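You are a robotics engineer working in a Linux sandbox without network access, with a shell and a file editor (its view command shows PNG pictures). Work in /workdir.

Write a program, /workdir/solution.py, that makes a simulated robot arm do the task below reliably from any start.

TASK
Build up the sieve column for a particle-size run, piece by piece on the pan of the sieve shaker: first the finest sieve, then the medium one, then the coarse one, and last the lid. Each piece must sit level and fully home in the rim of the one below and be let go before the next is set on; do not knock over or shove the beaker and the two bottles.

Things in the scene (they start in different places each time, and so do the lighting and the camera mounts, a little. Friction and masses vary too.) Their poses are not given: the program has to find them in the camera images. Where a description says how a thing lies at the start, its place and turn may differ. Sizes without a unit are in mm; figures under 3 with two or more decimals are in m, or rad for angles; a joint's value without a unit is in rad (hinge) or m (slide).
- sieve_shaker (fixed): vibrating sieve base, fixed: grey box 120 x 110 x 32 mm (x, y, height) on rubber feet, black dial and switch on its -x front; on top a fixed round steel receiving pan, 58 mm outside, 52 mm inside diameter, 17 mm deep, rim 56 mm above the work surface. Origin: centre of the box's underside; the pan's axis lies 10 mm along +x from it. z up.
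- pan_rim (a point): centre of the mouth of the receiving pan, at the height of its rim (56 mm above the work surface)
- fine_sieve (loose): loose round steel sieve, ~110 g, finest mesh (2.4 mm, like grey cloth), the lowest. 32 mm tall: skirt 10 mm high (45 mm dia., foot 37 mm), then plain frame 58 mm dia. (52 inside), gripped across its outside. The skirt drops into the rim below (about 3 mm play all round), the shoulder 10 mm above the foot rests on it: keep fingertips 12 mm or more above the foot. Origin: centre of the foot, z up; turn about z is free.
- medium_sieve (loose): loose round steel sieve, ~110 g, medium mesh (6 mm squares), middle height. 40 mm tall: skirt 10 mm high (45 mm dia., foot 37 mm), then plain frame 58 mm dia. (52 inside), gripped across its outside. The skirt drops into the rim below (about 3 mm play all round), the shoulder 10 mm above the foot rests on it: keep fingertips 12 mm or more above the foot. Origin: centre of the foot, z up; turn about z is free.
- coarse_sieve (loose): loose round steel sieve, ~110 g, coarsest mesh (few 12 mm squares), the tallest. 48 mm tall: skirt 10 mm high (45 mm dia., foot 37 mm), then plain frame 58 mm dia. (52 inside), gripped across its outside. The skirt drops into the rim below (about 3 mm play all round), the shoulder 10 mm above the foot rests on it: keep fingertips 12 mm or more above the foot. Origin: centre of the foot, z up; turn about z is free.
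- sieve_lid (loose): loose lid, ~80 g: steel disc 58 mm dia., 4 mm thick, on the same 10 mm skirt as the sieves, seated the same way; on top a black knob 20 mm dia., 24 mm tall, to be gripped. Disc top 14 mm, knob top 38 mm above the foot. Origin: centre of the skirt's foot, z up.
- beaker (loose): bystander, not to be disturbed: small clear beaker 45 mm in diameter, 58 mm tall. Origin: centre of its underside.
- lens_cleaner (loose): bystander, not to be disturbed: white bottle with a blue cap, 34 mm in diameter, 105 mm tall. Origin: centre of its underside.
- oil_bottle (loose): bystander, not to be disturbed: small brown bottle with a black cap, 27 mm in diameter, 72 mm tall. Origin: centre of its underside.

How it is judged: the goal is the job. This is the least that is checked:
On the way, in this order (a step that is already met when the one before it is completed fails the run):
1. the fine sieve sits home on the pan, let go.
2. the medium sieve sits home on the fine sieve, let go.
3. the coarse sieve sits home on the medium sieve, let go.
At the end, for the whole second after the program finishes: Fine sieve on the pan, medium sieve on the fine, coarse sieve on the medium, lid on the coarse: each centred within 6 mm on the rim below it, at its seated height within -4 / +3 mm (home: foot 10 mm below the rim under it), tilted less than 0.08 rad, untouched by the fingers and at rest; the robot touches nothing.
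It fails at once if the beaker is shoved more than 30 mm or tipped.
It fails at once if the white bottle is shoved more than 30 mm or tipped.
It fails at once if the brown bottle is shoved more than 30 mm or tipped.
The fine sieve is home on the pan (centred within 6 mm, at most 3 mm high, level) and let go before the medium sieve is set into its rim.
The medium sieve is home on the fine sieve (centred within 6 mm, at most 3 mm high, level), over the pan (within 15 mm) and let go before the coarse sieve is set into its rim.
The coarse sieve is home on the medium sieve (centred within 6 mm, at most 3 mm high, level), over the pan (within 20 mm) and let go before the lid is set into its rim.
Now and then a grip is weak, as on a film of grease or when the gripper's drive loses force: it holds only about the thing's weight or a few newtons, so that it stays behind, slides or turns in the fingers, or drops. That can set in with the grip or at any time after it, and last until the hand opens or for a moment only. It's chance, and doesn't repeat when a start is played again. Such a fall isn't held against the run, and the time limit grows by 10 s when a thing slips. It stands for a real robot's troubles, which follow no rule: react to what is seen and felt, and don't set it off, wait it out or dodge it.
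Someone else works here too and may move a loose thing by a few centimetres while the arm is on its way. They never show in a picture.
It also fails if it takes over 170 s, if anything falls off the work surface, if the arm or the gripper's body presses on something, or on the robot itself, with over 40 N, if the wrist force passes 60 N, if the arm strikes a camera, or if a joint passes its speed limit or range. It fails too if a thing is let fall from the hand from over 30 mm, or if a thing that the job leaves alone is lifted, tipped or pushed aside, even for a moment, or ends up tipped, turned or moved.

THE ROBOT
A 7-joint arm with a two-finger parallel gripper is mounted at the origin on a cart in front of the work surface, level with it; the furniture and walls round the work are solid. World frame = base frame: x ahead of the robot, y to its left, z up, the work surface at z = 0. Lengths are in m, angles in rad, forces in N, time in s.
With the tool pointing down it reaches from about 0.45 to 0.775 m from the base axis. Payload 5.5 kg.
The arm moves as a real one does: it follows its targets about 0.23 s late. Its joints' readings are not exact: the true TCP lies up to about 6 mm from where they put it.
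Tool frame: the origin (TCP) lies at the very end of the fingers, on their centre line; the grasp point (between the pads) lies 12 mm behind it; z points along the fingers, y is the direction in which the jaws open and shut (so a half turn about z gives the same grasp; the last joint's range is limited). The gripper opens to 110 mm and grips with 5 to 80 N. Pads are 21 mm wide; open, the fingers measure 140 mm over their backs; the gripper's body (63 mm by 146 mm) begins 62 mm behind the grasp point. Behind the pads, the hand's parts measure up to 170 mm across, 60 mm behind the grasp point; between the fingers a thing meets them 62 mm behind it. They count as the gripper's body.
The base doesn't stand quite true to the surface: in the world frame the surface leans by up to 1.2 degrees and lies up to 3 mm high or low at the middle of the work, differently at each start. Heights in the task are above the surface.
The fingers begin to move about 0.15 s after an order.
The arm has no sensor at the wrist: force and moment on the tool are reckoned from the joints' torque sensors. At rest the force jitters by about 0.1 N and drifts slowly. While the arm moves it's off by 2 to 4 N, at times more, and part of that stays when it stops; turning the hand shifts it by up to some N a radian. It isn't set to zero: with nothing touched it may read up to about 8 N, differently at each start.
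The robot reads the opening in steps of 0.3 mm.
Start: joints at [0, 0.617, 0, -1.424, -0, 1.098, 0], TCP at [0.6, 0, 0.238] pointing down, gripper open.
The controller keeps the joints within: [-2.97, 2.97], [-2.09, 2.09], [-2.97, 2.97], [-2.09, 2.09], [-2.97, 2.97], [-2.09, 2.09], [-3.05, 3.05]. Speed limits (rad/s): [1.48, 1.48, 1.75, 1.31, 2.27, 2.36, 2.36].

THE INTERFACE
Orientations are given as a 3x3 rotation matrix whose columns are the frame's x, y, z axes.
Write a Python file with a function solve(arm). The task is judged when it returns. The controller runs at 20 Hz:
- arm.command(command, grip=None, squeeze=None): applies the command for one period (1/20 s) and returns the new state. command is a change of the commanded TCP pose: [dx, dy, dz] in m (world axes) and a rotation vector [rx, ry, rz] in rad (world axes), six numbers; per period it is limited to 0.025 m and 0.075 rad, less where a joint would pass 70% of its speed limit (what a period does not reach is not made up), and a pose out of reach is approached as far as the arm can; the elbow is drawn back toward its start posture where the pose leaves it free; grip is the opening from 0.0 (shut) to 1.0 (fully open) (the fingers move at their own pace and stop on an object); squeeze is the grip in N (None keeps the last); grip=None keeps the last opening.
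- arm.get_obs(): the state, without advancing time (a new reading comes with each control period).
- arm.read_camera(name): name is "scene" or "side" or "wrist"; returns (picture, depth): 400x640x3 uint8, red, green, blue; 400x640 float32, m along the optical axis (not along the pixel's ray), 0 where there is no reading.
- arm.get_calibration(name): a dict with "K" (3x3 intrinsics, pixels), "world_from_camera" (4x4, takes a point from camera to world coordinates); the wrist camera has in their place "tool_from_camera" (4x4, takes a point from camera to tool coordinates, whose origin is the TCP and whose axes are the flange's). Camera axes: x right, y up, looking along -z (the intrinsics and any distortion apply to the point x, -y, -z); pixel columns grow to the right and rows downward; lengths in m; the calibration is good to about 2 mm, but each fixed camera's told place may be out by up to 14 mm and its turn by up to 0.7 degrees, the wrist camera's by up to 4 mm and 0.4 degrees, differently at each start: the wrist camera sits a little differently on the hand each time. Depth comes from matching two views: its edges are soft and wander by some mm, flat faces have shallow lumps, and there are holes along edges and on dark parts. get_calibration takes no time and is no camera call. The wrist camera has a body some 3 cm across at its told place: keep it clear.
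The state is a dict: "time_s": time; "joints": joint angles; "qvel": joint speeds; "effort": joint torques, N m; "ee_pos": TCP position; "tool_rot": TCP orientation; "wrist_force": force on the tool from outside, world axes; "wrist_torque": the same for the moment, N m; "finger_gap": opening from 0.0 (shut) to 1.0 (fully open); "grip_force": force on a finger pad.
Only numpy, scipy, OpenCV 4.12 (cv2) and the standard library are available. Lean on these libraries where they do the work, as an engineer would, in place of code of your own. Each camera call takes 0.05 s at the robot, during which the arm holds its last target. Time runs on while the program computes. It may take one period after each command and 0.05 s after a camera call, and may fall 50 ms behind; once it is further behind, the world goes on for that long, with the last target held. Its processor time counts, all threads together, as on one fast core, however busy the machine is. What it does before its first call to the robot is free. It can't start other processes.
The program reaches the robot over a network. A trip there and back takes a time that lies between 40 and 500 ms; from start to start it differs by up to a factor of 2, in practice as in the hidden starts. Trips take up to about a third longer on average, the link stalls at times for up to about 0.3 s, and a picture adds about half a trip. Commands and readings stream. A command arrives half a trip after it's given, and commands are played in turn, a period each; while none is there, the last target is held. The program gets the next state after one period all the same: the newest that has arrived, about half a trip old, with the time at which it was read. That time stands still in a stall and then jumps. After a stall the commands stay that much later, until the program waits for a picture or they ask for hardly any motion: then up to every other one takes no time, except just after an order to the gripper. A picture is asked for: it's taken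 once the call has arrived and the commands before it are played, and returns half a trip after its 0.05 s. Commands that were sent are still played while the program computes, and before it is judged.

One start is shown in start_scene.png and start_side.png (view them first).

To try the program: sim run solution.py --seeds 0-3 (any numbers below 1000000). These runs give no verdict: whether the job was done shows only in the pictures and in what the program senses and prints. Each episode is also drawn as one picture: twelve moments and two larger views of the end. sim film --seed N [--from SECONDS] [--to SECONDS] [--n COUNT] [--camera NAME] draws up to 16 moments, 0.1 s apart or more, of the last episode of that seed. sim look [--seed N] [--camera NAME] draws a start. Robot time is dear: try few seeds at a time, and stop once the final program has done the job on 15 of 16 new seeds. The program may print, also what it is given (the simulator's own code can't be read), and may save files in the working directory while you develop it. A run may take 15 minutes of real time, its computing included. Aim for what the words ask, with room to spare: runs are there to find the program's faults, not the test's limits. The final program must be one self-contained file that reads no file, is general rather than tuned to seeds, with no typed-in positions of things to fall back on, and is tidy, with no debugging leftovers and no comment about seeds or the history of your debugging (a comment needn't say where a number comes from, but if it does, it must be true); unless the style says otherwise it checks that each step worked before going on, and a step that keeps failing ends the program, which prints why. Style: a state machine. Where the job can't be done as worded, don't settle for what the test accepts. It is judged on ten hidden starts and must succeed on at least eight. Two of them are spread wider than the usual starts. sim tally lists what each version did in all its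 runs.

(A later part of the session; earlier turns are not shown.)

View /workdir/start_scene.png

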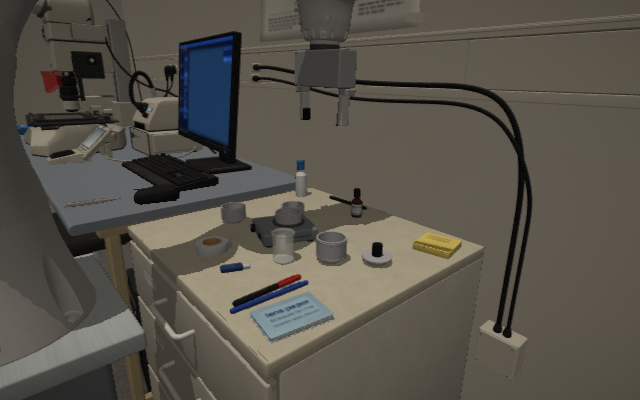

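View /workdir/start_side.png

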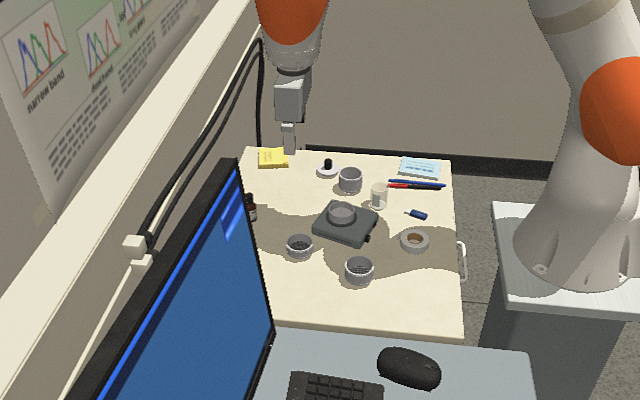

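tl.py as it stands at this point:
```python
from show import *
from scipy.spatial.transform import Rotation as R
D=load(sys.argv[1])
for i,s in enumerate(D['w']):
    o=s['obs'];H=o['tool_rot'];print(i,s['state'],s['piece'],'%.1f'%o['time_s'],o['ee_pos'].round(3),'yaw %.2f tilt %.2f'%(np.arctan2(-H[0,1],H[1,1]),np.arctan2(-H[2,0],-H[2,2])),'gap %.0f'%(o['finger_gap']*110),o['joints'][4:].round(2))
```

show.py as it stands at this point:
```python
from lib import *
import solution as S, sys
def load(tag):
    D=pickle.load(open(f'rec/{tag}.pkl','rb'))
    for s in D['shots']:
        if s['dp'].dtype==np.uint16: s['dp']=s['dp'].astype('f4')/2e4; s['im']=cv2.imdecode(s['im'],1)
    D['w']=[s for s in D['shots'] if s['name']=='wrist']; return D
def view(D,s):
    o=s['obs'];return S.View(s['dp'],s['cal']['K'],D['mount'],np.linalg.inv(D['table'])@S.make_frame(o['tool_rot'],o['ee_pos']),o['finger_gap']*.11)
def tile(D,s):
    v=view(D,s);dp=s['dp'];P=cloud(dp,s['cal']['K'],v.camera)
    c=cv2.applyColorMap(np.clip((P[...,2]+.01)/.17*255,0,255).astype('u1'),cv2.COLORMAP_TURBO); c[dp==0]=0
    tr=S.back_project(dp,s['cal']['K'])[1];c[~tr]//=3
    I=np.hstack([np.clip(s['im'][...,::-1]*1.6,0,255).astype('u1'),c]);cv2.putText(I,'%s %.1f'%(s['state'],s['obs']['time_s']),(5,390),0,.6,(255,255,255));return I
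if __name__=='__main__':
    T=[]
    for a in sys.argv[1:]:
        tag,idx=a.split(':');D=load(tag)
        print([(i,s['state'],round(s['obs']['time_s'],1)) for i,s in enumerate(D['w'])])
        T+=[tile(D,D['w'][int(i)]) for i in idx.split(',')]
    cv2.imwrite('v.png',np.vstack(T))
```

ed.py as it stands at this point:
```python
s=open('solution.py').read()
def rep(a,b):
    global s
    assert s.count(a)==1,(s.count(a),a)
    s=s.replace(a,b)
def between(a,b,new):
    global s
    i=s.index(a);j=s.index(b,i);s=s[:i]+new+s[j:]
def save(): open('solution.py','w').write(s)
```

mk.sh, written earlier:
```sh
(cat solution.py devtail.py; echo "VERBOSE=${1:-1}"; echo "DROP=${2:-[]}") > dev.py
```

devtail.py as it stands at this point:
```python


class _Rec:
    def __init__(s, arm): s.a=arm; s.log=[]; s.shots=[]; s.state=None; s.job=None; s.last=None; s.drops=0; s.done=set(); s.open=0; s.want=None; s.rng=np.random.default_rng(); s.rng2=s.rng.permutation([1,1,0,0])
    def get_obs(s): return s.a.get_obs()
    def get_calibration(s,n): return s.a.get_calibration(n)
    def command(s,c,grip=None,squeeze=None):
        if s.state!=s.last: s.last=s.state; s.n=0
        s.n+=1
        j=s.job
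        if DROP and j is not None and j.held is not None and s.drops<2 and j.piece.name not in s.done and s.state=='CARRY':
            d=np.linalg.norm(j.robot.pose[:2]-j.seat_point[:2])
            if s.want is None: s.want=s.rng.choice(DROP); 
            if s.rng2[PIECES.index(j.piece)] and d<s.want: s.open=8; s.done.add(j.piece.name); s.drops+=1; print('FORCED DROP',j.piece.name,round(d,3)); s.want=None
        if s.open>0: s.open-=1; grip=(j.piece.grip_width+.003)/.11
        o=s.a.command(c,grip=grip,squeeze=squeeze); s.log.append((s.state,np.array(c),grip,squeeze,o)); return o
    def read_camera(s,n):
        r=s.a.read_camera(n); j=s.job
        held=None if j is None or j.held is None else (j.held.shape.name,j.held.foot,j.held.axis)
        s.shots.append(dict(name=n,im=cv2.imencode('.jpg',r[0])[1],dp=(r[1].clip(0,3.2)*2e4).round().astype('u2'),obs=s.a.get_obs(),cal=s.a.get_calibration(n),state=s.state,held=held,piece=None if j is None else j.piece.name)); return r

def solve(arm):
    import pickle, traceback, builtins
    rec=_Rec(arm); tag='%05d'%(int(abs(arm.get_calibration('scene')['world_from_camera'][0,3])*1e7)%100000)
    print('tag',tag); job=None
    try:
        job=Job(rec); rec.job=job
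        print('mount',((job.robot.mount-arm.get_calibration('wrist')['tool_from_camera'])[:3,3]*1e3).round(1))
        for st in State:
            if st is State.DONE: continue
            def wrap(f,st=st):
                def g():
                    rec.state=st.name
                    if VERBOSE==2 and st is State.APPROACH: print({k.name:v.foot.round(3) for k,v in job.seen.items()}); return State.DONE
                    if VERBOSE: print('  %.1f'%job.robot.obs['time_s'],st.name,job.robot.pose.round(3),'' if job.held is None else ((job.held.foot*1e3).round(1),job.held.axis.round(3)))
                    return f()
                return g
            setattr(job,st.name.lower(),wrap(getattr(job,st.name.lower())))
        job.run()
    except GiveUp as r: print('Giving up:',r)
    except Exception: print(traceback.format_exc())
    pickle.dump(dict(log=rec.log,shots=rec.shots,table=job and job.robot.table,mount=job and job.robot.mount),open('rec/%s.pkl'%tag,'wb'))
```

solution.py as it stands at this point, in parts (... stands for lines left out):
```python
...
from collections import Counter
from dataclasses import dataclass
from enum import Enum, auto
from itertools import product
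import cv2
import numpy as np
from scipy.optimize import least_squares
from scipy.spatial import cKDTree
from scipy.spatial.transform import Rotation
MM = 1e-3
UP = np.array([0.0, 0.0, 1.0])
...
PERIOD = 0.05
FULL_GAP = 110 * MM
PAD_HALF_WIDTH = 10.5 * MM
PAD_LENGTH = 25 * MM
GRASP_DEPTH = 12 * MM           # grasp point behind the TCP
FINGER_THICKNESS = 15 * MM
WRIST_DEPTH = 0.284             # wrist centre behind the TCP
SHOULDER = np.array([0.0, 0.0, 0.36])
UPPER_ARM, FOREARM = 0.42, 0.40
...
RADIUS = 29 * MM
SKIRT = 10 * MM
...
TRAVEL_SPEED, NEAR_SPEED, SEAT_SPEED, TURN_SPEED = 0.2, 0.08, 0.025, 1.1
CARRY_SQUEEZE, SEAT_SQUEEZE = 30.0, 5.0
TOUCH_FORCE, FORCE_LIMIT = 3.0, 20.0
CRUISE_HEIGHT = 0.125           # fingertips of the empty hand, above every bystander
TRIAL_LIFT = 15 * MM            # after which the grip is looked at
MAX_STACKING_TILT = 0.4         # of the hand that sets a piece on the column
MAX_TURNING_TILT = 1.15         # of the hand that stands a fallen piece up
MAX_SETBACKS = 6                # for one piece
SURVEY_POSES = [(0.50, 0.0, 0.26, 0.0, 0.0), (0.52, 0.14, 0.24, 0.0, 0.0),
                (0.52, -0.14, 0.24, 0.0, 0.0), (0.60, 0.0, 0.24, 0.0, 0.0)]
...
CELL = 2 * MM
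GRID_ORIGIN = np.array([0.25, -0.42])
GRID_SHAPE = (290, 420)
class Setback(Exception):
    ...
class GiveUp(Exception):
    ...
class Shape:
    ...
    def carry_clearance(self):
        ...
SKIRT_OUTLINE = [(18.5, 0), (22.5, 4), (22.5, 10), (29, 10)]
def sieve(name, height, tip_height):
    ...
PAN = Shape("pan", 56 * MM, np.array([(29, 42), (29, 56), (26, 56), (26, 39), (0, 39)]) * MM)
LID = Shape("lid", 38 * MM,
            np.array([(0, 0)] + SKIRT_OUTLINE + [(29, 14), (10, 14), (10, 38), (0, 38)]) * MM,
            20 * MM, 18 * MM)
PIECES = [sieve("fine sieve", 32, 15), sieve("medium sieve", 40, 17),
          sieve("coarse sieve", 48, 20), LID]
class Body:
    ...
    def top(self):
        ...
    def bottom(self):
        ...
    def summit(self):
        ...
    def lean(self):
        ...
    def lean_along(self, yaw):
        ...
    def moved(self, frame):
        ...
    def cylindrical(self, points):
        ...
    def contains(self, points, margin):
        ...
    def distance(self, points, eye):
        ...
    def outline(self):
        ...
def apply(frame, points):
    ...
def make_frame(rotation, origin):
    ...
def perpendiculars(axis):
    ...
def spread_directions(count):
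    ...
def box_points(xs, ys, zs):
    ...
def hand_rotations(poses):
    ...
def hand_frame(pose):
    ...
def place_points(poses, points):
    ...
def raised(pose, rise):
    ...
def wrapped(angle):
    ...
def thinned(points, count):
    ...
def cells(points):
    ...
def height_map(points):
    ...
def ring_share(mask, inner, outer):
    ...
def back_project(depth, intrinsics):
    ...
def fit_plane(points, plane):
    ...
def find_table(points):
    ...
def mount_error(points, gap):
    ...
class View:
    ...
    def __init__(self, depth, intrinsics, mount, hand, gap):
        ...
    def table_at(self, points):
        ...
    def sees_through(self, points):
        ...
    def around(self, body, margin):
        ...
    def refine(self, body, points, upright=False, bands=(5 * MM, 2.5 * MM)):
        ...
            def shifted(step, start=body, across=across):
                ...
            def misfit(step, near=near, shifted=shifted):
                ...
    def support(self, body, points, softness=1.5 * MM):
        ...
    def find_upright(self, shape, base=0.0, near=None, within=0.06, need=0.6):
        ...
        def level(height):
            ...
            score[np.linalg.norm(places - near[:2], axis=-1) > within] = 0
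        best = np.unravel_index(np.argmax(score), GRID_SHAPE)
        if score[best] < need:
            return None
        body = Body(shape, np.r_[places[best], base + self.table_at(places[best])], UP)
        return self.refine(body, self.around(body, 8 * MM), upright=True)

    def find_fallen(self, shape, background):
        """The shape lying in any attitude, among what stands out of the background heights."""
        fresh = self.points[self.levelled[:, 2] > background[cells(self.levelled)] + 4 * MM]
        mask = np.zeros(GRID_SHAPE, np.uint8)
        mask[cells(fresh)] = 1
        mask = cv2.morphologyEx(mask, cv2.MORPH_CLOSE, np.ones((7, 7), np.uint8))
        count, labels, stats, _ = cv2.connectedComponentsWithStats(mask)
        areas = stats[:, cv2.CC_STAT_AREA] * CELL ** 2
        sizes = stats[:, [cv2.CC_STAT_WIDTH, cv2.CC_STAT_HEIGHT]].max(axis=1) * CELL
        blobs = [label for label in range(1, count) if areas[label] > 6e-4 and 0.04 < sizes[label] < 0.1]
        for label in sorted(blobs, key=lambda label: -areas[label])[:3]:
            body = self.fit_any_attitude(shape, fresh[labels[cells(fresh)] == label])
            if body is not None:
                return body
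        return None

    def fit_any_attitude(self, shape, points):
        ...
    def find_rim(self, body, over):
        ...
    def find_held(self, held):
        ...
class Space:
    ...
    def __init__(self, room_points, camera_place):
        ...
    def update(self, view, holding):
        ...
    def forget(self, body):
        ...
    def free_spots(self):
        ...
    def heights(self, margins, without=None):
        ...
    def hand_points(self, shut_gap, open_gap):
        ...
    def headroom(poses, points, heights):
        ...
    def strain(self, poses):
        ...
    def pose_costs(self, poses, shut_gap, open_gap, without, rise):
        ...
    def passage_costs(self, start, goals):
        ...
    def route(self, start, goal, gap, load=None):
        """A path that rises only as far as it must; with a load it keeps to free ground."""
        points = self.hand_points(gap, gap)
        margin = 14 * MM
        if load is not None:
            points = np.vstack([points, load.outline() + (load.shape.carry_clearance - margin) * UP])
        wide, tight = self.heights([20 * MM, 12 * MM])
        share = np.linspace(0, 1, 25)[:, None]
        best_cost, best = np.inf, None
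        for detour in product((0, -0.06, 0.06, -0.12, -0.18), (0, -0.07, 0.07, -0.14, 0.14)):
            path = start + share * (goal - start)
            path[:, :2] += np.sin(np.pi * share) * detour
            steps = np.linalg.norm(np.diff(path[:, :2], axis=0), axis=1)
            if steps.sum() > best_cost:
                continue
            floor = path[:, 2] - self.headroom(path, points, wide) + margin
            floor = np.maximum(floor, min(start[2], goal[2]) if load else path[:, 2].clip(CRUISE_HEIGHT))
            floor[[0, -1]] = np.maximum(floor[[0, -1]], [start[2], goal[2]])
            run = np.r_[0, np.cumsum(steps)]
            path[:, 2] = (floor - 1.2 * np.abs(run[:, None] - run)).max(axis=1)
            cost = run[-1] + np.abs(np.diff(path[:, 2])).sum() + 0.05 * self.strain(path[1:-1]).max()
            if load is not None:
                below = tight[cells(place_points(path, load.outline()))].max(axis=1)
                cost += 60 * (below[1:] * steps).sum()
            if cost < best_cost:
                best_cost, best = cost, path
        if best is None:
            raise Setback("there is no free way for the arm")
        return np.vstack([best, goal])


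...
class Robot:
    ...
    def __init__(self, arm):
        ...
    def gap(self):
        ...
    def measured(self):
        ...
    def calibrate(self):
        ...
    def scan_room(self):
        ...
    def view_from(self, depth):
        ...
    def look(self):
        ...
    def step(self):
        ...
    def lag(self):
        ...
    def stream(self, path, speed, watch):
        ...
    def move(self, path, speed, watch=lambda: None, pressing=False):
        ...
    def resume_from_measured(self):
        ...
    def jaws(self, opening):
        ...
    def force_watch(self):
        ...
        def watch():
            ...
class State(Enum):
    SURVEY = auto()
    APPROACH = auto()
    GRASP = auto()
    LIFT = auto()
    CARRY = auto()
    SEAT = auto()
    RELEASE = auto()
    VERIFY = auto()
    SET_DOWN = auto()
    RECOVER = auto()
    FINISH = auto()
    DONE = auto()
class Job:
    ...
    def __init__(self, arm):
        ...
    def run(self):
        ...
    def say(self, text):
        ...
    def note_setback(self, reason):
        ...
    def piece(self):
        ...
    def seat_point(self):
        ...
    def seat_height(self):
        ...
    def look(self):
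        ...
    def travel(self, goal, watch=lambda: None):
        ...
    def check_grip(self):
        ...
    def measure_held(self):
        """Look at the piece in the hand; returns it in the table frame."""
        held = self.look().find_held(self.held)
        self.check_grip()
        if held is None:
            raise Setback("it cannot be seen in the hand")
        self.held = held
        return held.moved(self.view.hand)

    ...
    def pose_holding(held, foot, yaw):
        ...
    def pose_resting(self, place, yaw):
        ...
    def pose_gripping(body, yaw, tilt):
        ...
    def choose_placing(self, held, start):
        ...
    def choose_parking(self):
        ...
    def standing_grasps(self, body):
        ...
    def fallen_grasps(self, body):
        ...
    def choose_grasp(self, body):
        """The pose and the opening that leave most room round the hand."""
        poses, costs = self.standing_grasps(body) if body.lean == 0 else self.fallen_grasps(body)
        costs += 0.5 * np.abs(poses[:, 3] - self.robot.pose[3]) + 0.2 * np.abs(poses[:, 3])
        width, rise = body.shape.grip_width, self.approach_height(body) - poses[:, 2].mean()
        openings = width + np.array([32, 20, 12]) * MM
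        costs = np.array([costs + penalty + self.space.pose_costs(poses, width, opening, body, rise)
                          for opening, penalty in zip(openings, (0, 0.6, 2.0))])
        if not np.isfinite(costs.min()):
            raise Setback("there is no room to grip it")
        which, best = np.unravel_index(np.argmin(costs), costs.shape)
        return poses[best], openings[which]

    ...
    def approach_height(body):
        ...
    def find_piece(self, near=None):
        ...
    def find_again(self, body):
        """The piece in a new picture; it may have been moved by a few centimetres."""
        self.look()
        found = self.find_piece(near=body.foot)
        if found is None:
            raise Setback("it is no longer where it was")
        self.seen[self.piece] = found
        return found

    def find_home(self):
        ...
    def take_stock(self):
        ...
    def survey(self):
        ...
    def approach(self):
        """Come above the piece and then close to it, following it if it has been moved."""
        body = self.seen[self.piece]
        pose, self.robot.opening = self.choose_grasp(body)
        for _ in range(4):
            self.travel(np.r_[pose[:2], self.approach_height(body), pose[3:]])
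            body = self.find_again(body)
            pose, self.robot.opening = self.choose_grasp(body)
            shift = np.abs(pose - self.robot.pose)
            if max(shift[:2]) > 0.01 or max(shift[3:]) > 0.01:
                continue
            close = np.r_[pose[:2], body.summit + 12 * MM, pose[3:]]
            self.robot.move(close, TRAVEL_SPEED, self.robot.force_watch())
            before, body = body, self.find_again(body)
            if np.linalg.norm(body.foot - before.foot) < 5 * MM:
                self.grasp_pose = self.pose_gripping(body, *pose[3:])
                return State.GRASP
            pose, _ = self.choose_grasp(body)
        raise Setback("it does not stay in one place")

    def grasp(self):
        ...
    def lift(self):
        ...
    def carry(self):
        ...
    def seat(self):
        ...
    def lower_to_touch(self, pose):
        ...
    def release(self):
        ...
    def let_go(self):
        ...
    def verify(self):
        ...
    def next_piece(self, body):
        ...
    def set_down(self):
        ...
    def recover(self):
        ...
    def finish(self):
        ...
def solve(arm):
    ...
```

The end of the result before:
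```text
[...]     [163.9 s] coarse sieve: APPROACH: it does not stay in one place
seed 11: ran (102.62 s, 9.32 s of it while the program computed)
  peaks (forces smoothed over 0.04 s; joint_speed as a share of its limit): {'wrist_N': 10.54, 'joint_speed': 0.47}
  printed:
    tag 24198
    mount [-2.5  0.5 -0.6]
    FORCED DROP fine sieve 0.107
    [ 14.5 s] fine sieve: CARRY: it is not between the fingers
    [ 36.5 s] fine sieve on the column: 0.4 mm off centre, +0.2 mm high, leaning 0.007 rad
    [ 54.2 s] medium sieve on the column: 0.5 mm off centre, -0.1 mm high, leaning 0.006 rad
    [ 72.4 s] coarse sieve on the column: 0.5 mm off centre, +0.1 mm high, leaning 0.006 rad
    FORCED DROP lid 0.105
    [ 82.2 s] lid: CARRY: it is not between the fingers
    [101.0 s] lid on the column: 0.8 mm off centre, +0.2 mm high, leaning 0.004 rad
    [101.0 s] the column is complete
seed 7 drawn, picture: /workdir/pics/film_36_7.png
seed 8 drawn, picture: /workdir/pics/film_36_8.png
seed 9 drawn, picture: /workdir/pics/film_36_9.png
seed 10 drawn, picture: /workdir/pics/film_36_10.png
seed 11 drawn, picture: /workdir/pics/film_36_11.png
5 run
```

```bash
cd /workdir; ls -la rec/03010.pkl; sim film --seed 10 --from 31 --to 76 --n 16 --camera side; python3 tl.py 03010 | head -50; python3 show.py 52012:-6,-1; sim tally
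```

View /workdir/pics/film_36_10.png

View /workdir/v.png

```text
-rw-r--r-- 1 agent agent 2327432 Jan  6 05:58 rec/03010.pkl
picture: /workdir/pics/part_2_10.png
0 None None 0.2 [0.6   0.    0.238] yaw 0.00 tilt 0.00 gap 110 [-0.   1.1 -0. ]
1 SURVEY fine sieve 2.8 [ 0.502 -0.003  0.26 ] yaw -0.00 tilt -0.01 gap 110 [ 0.01  1.04 -0.02]
[(0, None, 0.2), (1, 'SURVEY', 2.8), (2, 'APPROACH', 5.7), (3, 'APPROACH', 7.4), (4, 'APPROACH', 9.2), (5, 'LIFT', 12.4), (6, 'SEAT', 14.9), (7, 'SEAT', 19.1), (8, 'VERIFY', 21.0), (9, 'APPROACH', 23.3), (10, 'APPROACH', 25.1), (11, 'APPROACH', 27.0), (12, 'LIFT', 30.1), (13, 'RECOVER', 33.7), (14, 'APPROACH', 36.4), (15, 'APPROACH', 37.9), (16, 'APPROACH', 39.8), (17, 'LIFT', 43.1), (18, 'SEAT', 45.4), (19, 'SEAT', 49.5), (20, 'VERIFY', 51.6), (21, 'SURVEY', 54.4), (22, 'SURVEY', 56.7), (23, 'APPROACH', 59.4), (24, 'APPROACH', 61.2), (25, 'LIFT', 64.6), (26, 'SEAT', 67.8), (27, 'SEAT', 71.3), (28, 'VERIFY', 73.4), (29, 'APPROACH', 75.8), (30, 'APPROACH', 77.6), (31, 'APPROACH', 79.5), (32, 'LIFT', 82.8), (33, 'RECOVER', 87.2), (34, 'RECOVER', 89.2), (35, 'SURVEY', 91.9), (36, 'RECOVER', 93.9), (37, 'SURVEY', 95.9), (38, 'RECOVER', 97.8), (39, 'SURVEY', 99.8), (40, 'RECOVER', 101.8), (41, 'SURVEY', 103.7), (42, 'RECOVER', 105.7), (43, 'SURVEY', 107.7)]
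version 1, probe.py: 1 runs, on seeds 0; peak wrist force 0 N, highest fall 0 mm, largest shift of a thing to be left alone 0 mm
version 2, probe.py: 4 runs, on seeds 0-3; peak wrist force 2 N, highest fall 0 mm, largest shift of a thing to be left alone 0 mm
version 3, dev.py: 2 runs, on seeds 0-1; peak wrist force 2 N, highest fall 0 mm, largest shift of a thing to be left alone 0 mm
version 4, dev.py: 2 runs, on seeds 0-1; peak wrist force 20 N, highest fall 0 mm, largest shift of a thing to be left alone 0 mm
version 5, dev.py: 6 runs, on seeds 0-5; peak wrist force 12 N, highest fall 0 mm, largest shift of a thing to be left alone 0 mm
version 6, dev.py: 4 runs, on seeds 6-9; peak wrist force 12 N, highest fall 70 mm, largest shift of a thing to be left alone 0 mm
version 7, dev.py: 12 runs, on seeds 9-20; peak wrist force 1 N, highest fall 0 mm, largest shift of a thing to be left alone 0 mm
version 8, dev.py: 5 runs, on seeds 7-11; peak wrist force 12 N, highest fall 82 mm, largest shift of a thing to be left alone 7 mm
The program as it stands hasn't run.
```

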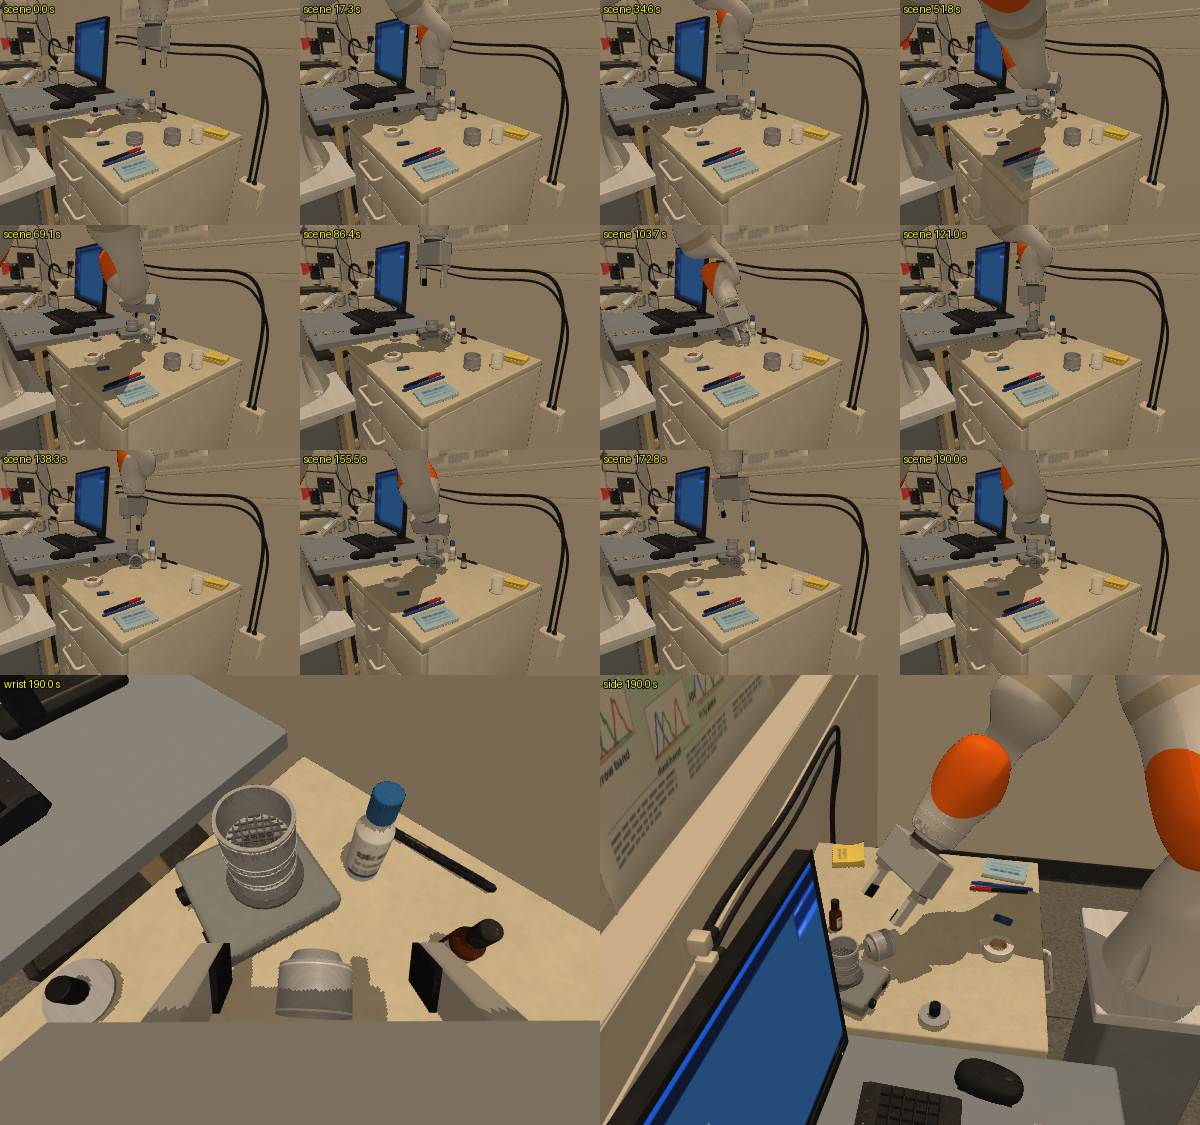

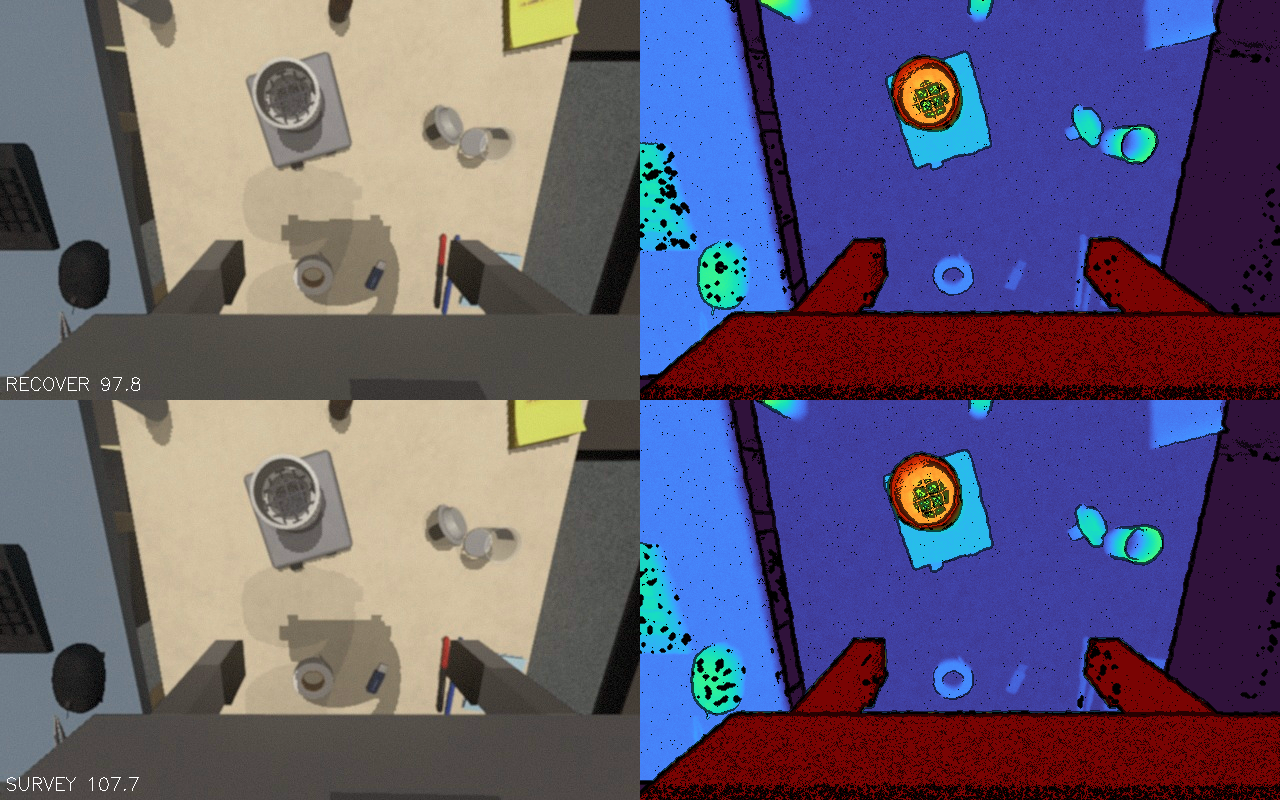

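```bash
cd /workdir; python3 - <<'E'
from ed import *
rep('''    def find_fallen(self''','''    def track(self, body):
        """A body that still lies about where it was, even if partly hidden; or None."""
        points = self.around(body, 5 * MM)
        found = self.refine(body, points)
        good = (self.support(found, points) > max(200, 0.5 * len(points))
                and self.sees_through(found.outline()).mean() < 0.05)
        return found if good else None

    def find_fallen(self''')
rep('''        self.look()
        found = self.find_piece(near=body.foot)
''','''        view = self.look()
        found = (view.track(body) if body.lean > 0.1 else None) or self.find_piece(near=body.foot)
''')
between('''        body = self.seen[self.piece]
        pose, self.robot.opening''','''        raise Setback("it does not stay''','''        robot, body = self.robot, self.seen[self.piece]
        pose, robot.opening = self.choose_grasp(body)
        self.travel(np.r_[pose[:2], self.approach_height(body), pose[3:]])
        body = self.find_again(body)
        for _ in range(3):
            pose, robot.opening = self.choose_grasp(body)
            self.travel(np.r_[pose[:2], body.summit + 12 * MM, pose[3:]])
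            before, body = body, self.find_again(body)
            if np.linalg.norm(body.foot - before.foot) < 5 * MM and body.axis @ before.axis > 0.99:
                self.grasp_pose = self.pose_gripping(body, *pose[3:])
                return State.GRASP
''')
rep('''        costs += 0.5 * np.abs(poses[:, 3] - self.robot.pose[3]) + 0.2 * np.abs(poses[:, 3])
''','''        turns = np.abs(poses[:, 3:] - self.robot.pose[3:]).sum(axis=1)
        costs += 0.5 * turns + 0.2 * np.abs(poses[:, 3])
''')
rep('''            floor = np.maximum(floor, min(start[2], goal[2]) if load else path[:, 2].clip(CRUISE_HEIGHT))
''','''            floor = np.maximum(floor, min(start[2], goal[2]) if load else path[:, 2].clip(CRUISE_HEIGHT))
''')
rep("self.strain(path[1:-1])","self.strain(path[2:-2])")
save()
s=open('devtail.py').read()
s=s.replace("        if s.open>0:","""        if SLIPS and j is not None and j.held is not None and j.piece.name not in s.done:
            if s.want is None: s.want=SLIPS[s.rng.integers(len(SLIPS))]
            if s.state==s.want[0] and s.n>=s.want[1] and s.rng2[PIECES.index(j.piece)]:
                s.open=s.want[2]; s.done.add(j.piece.name); print('FORCED SLIP',j.piece.name,s.want); s.want=None
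        if s.open==1 and SLIPS: s.open=0; grip=(j.robot.gap+.0011)/.11
        if s.open>0:""").replace("s.rng.permutation([1,1,0,0])","s.rng.permutation([1,1,int(bool(SLIPS)),0])")
open('devtail.py','w').write(s)
E
echo 'echo "SLIPS=${3:-[]}" >> dev.py' >> mk.sh
sh mk.sh 0 "[]" "[('LIFT',1,14),('LIFT',8,1),('CARRY',5,1),('CARRY',25,1),('SEAT',1,1),('SEAT',2,8),('SEAT',22,8)]"; sim run dev.py --seeds 13-16 | grep -v -e drawn -e mount
```

```text
seed 13: ran (74.63 s, 6.16 s of it while the program computed)
  peaks (forces smoothed over 0.04 s; joint_speed as a share of its limit): {'wrist_N': 10.31, 'joint_speed': 0.41}; upsets: ['fine_sieve was moved 32 mm at 4.0 s']
  printed:
    tag 35568
    FORCED SLIP fine sieve ('LIFT', 8, 1)
    [ 19.3 s] fine sieve on the column: 0.6 mm off centre, +0.2 mm high, leaning 0.003 rad
    FORCED SLIP medium sieve ('CARRY', 5, 1)
    [ 37.1 s] medium sieve on the column: 0.4 mm off centre, -0.2 mm high, leaning 0.002 rad
    [ 56.4 s] coarse sieve on the column: 0.7 mm off centre, -0.1 mm high, leaning 0.006 rad
    FORCED SLIP lid ('CARRY', 25, 1)
    [ 73.0 s] lid on the column: 0.4 mm off centre, +0.3 mm high, leaning 0.003 rad
    [ 73.0 s] the column is complete
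seed 14: ran (72.78 s, 6.21 s of it while the program computed)
  peaks (forces smoothed over 0.04 s; joint_speed as a share of its limit): {'wrist_N': 11.82, 'joint_speed': 0.51}
  printed:
    tag 95522
    [ 18.5 s] fine sieve on the column: 0.6 mm off centre, +0.2 mm high, leaning 0.005 rad
    FORCED SLIP medium sieve ('CARRY', 25, 1)
    [ 35.9 s] medium sieve on the column: 0.8 mm off centre, -0.0 mm high, leaning 0.008 rad
    FORCED SLIP coarse sieve ('CARRY', 25, 1)
    [ 54.8 s] coarse sieve on the column: 0.6 mm off centre, -0.0 mm high, leaning 0.005 rad
    FORCED SLIP lid ('SEAT', 1, 1)
    [ 71.2 s] lid on the column: 0.2 mm off centre, +0.3 mm high, leaning 0.003 rad
    [ 71.2 s] the column is complete
seed 15: ran (101.67 s, 8.55 s of it while the program computed)
  peaks (forces smoothed over 0.04 s; joint_speed as a share of its limit): {'wrist_N': 10.63, 'joint_speed': 0.43}
  printed:
    tag 68465
    [ 20.6 s] fine sieve on the column: 0.4 mm off centre, +0.2 mm high, leaning 0.003 rad
    FORCED SLIP medium sieve ('CARRY', 5, 1)
    [ 36.7 s] medium sieve on the column: 0.3 mm off centre, +0.1 mm high, leaning 0.006 rad
    FORCED SLIP coarse sieve ('LIFT', 1, 14)
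    [ 45.5 s] coarse sieve: it slid 15 mm in the fingers
    [ 68.5 s] coarse sieve on the column: 0.2 mm off centre, -0.0 mm high, leaning 0.004 rad
    FORCED SLIP lid ('LIFT', 1, 14)
    [ 77.3 s] lid: it slid 15 mm in the fingers
    [100.0 s] lid on the column: 0.3 mm off centre, +0.3 mm high, leaning 0.010 rad
    [100.0 s] the column is complete
seed 16: stopped at 32.51 s: the force at the wrist passed 60 N (32.51 s, 2.84 s of it while the program computed)
  peaks (forces smoothed over 0.04 s; joint_speed as a share of its limit): {'wrist_N': 60.0, 'joint_speed': 0.4}; upsets: ['fine_sieve was moved 20 mm at 4.7 s']
  printed:
    tag 91572
    FORCED SLIP fine sieve ('CARRY', 25, 1)
    [ 20.1 s] fine sieve on the column: 0.1 mm off centre, +0.1 mm high, leaning 0.005 rad
    FORCED SLIP medium sieve ('SEAT', 2, 8)
4 run
```

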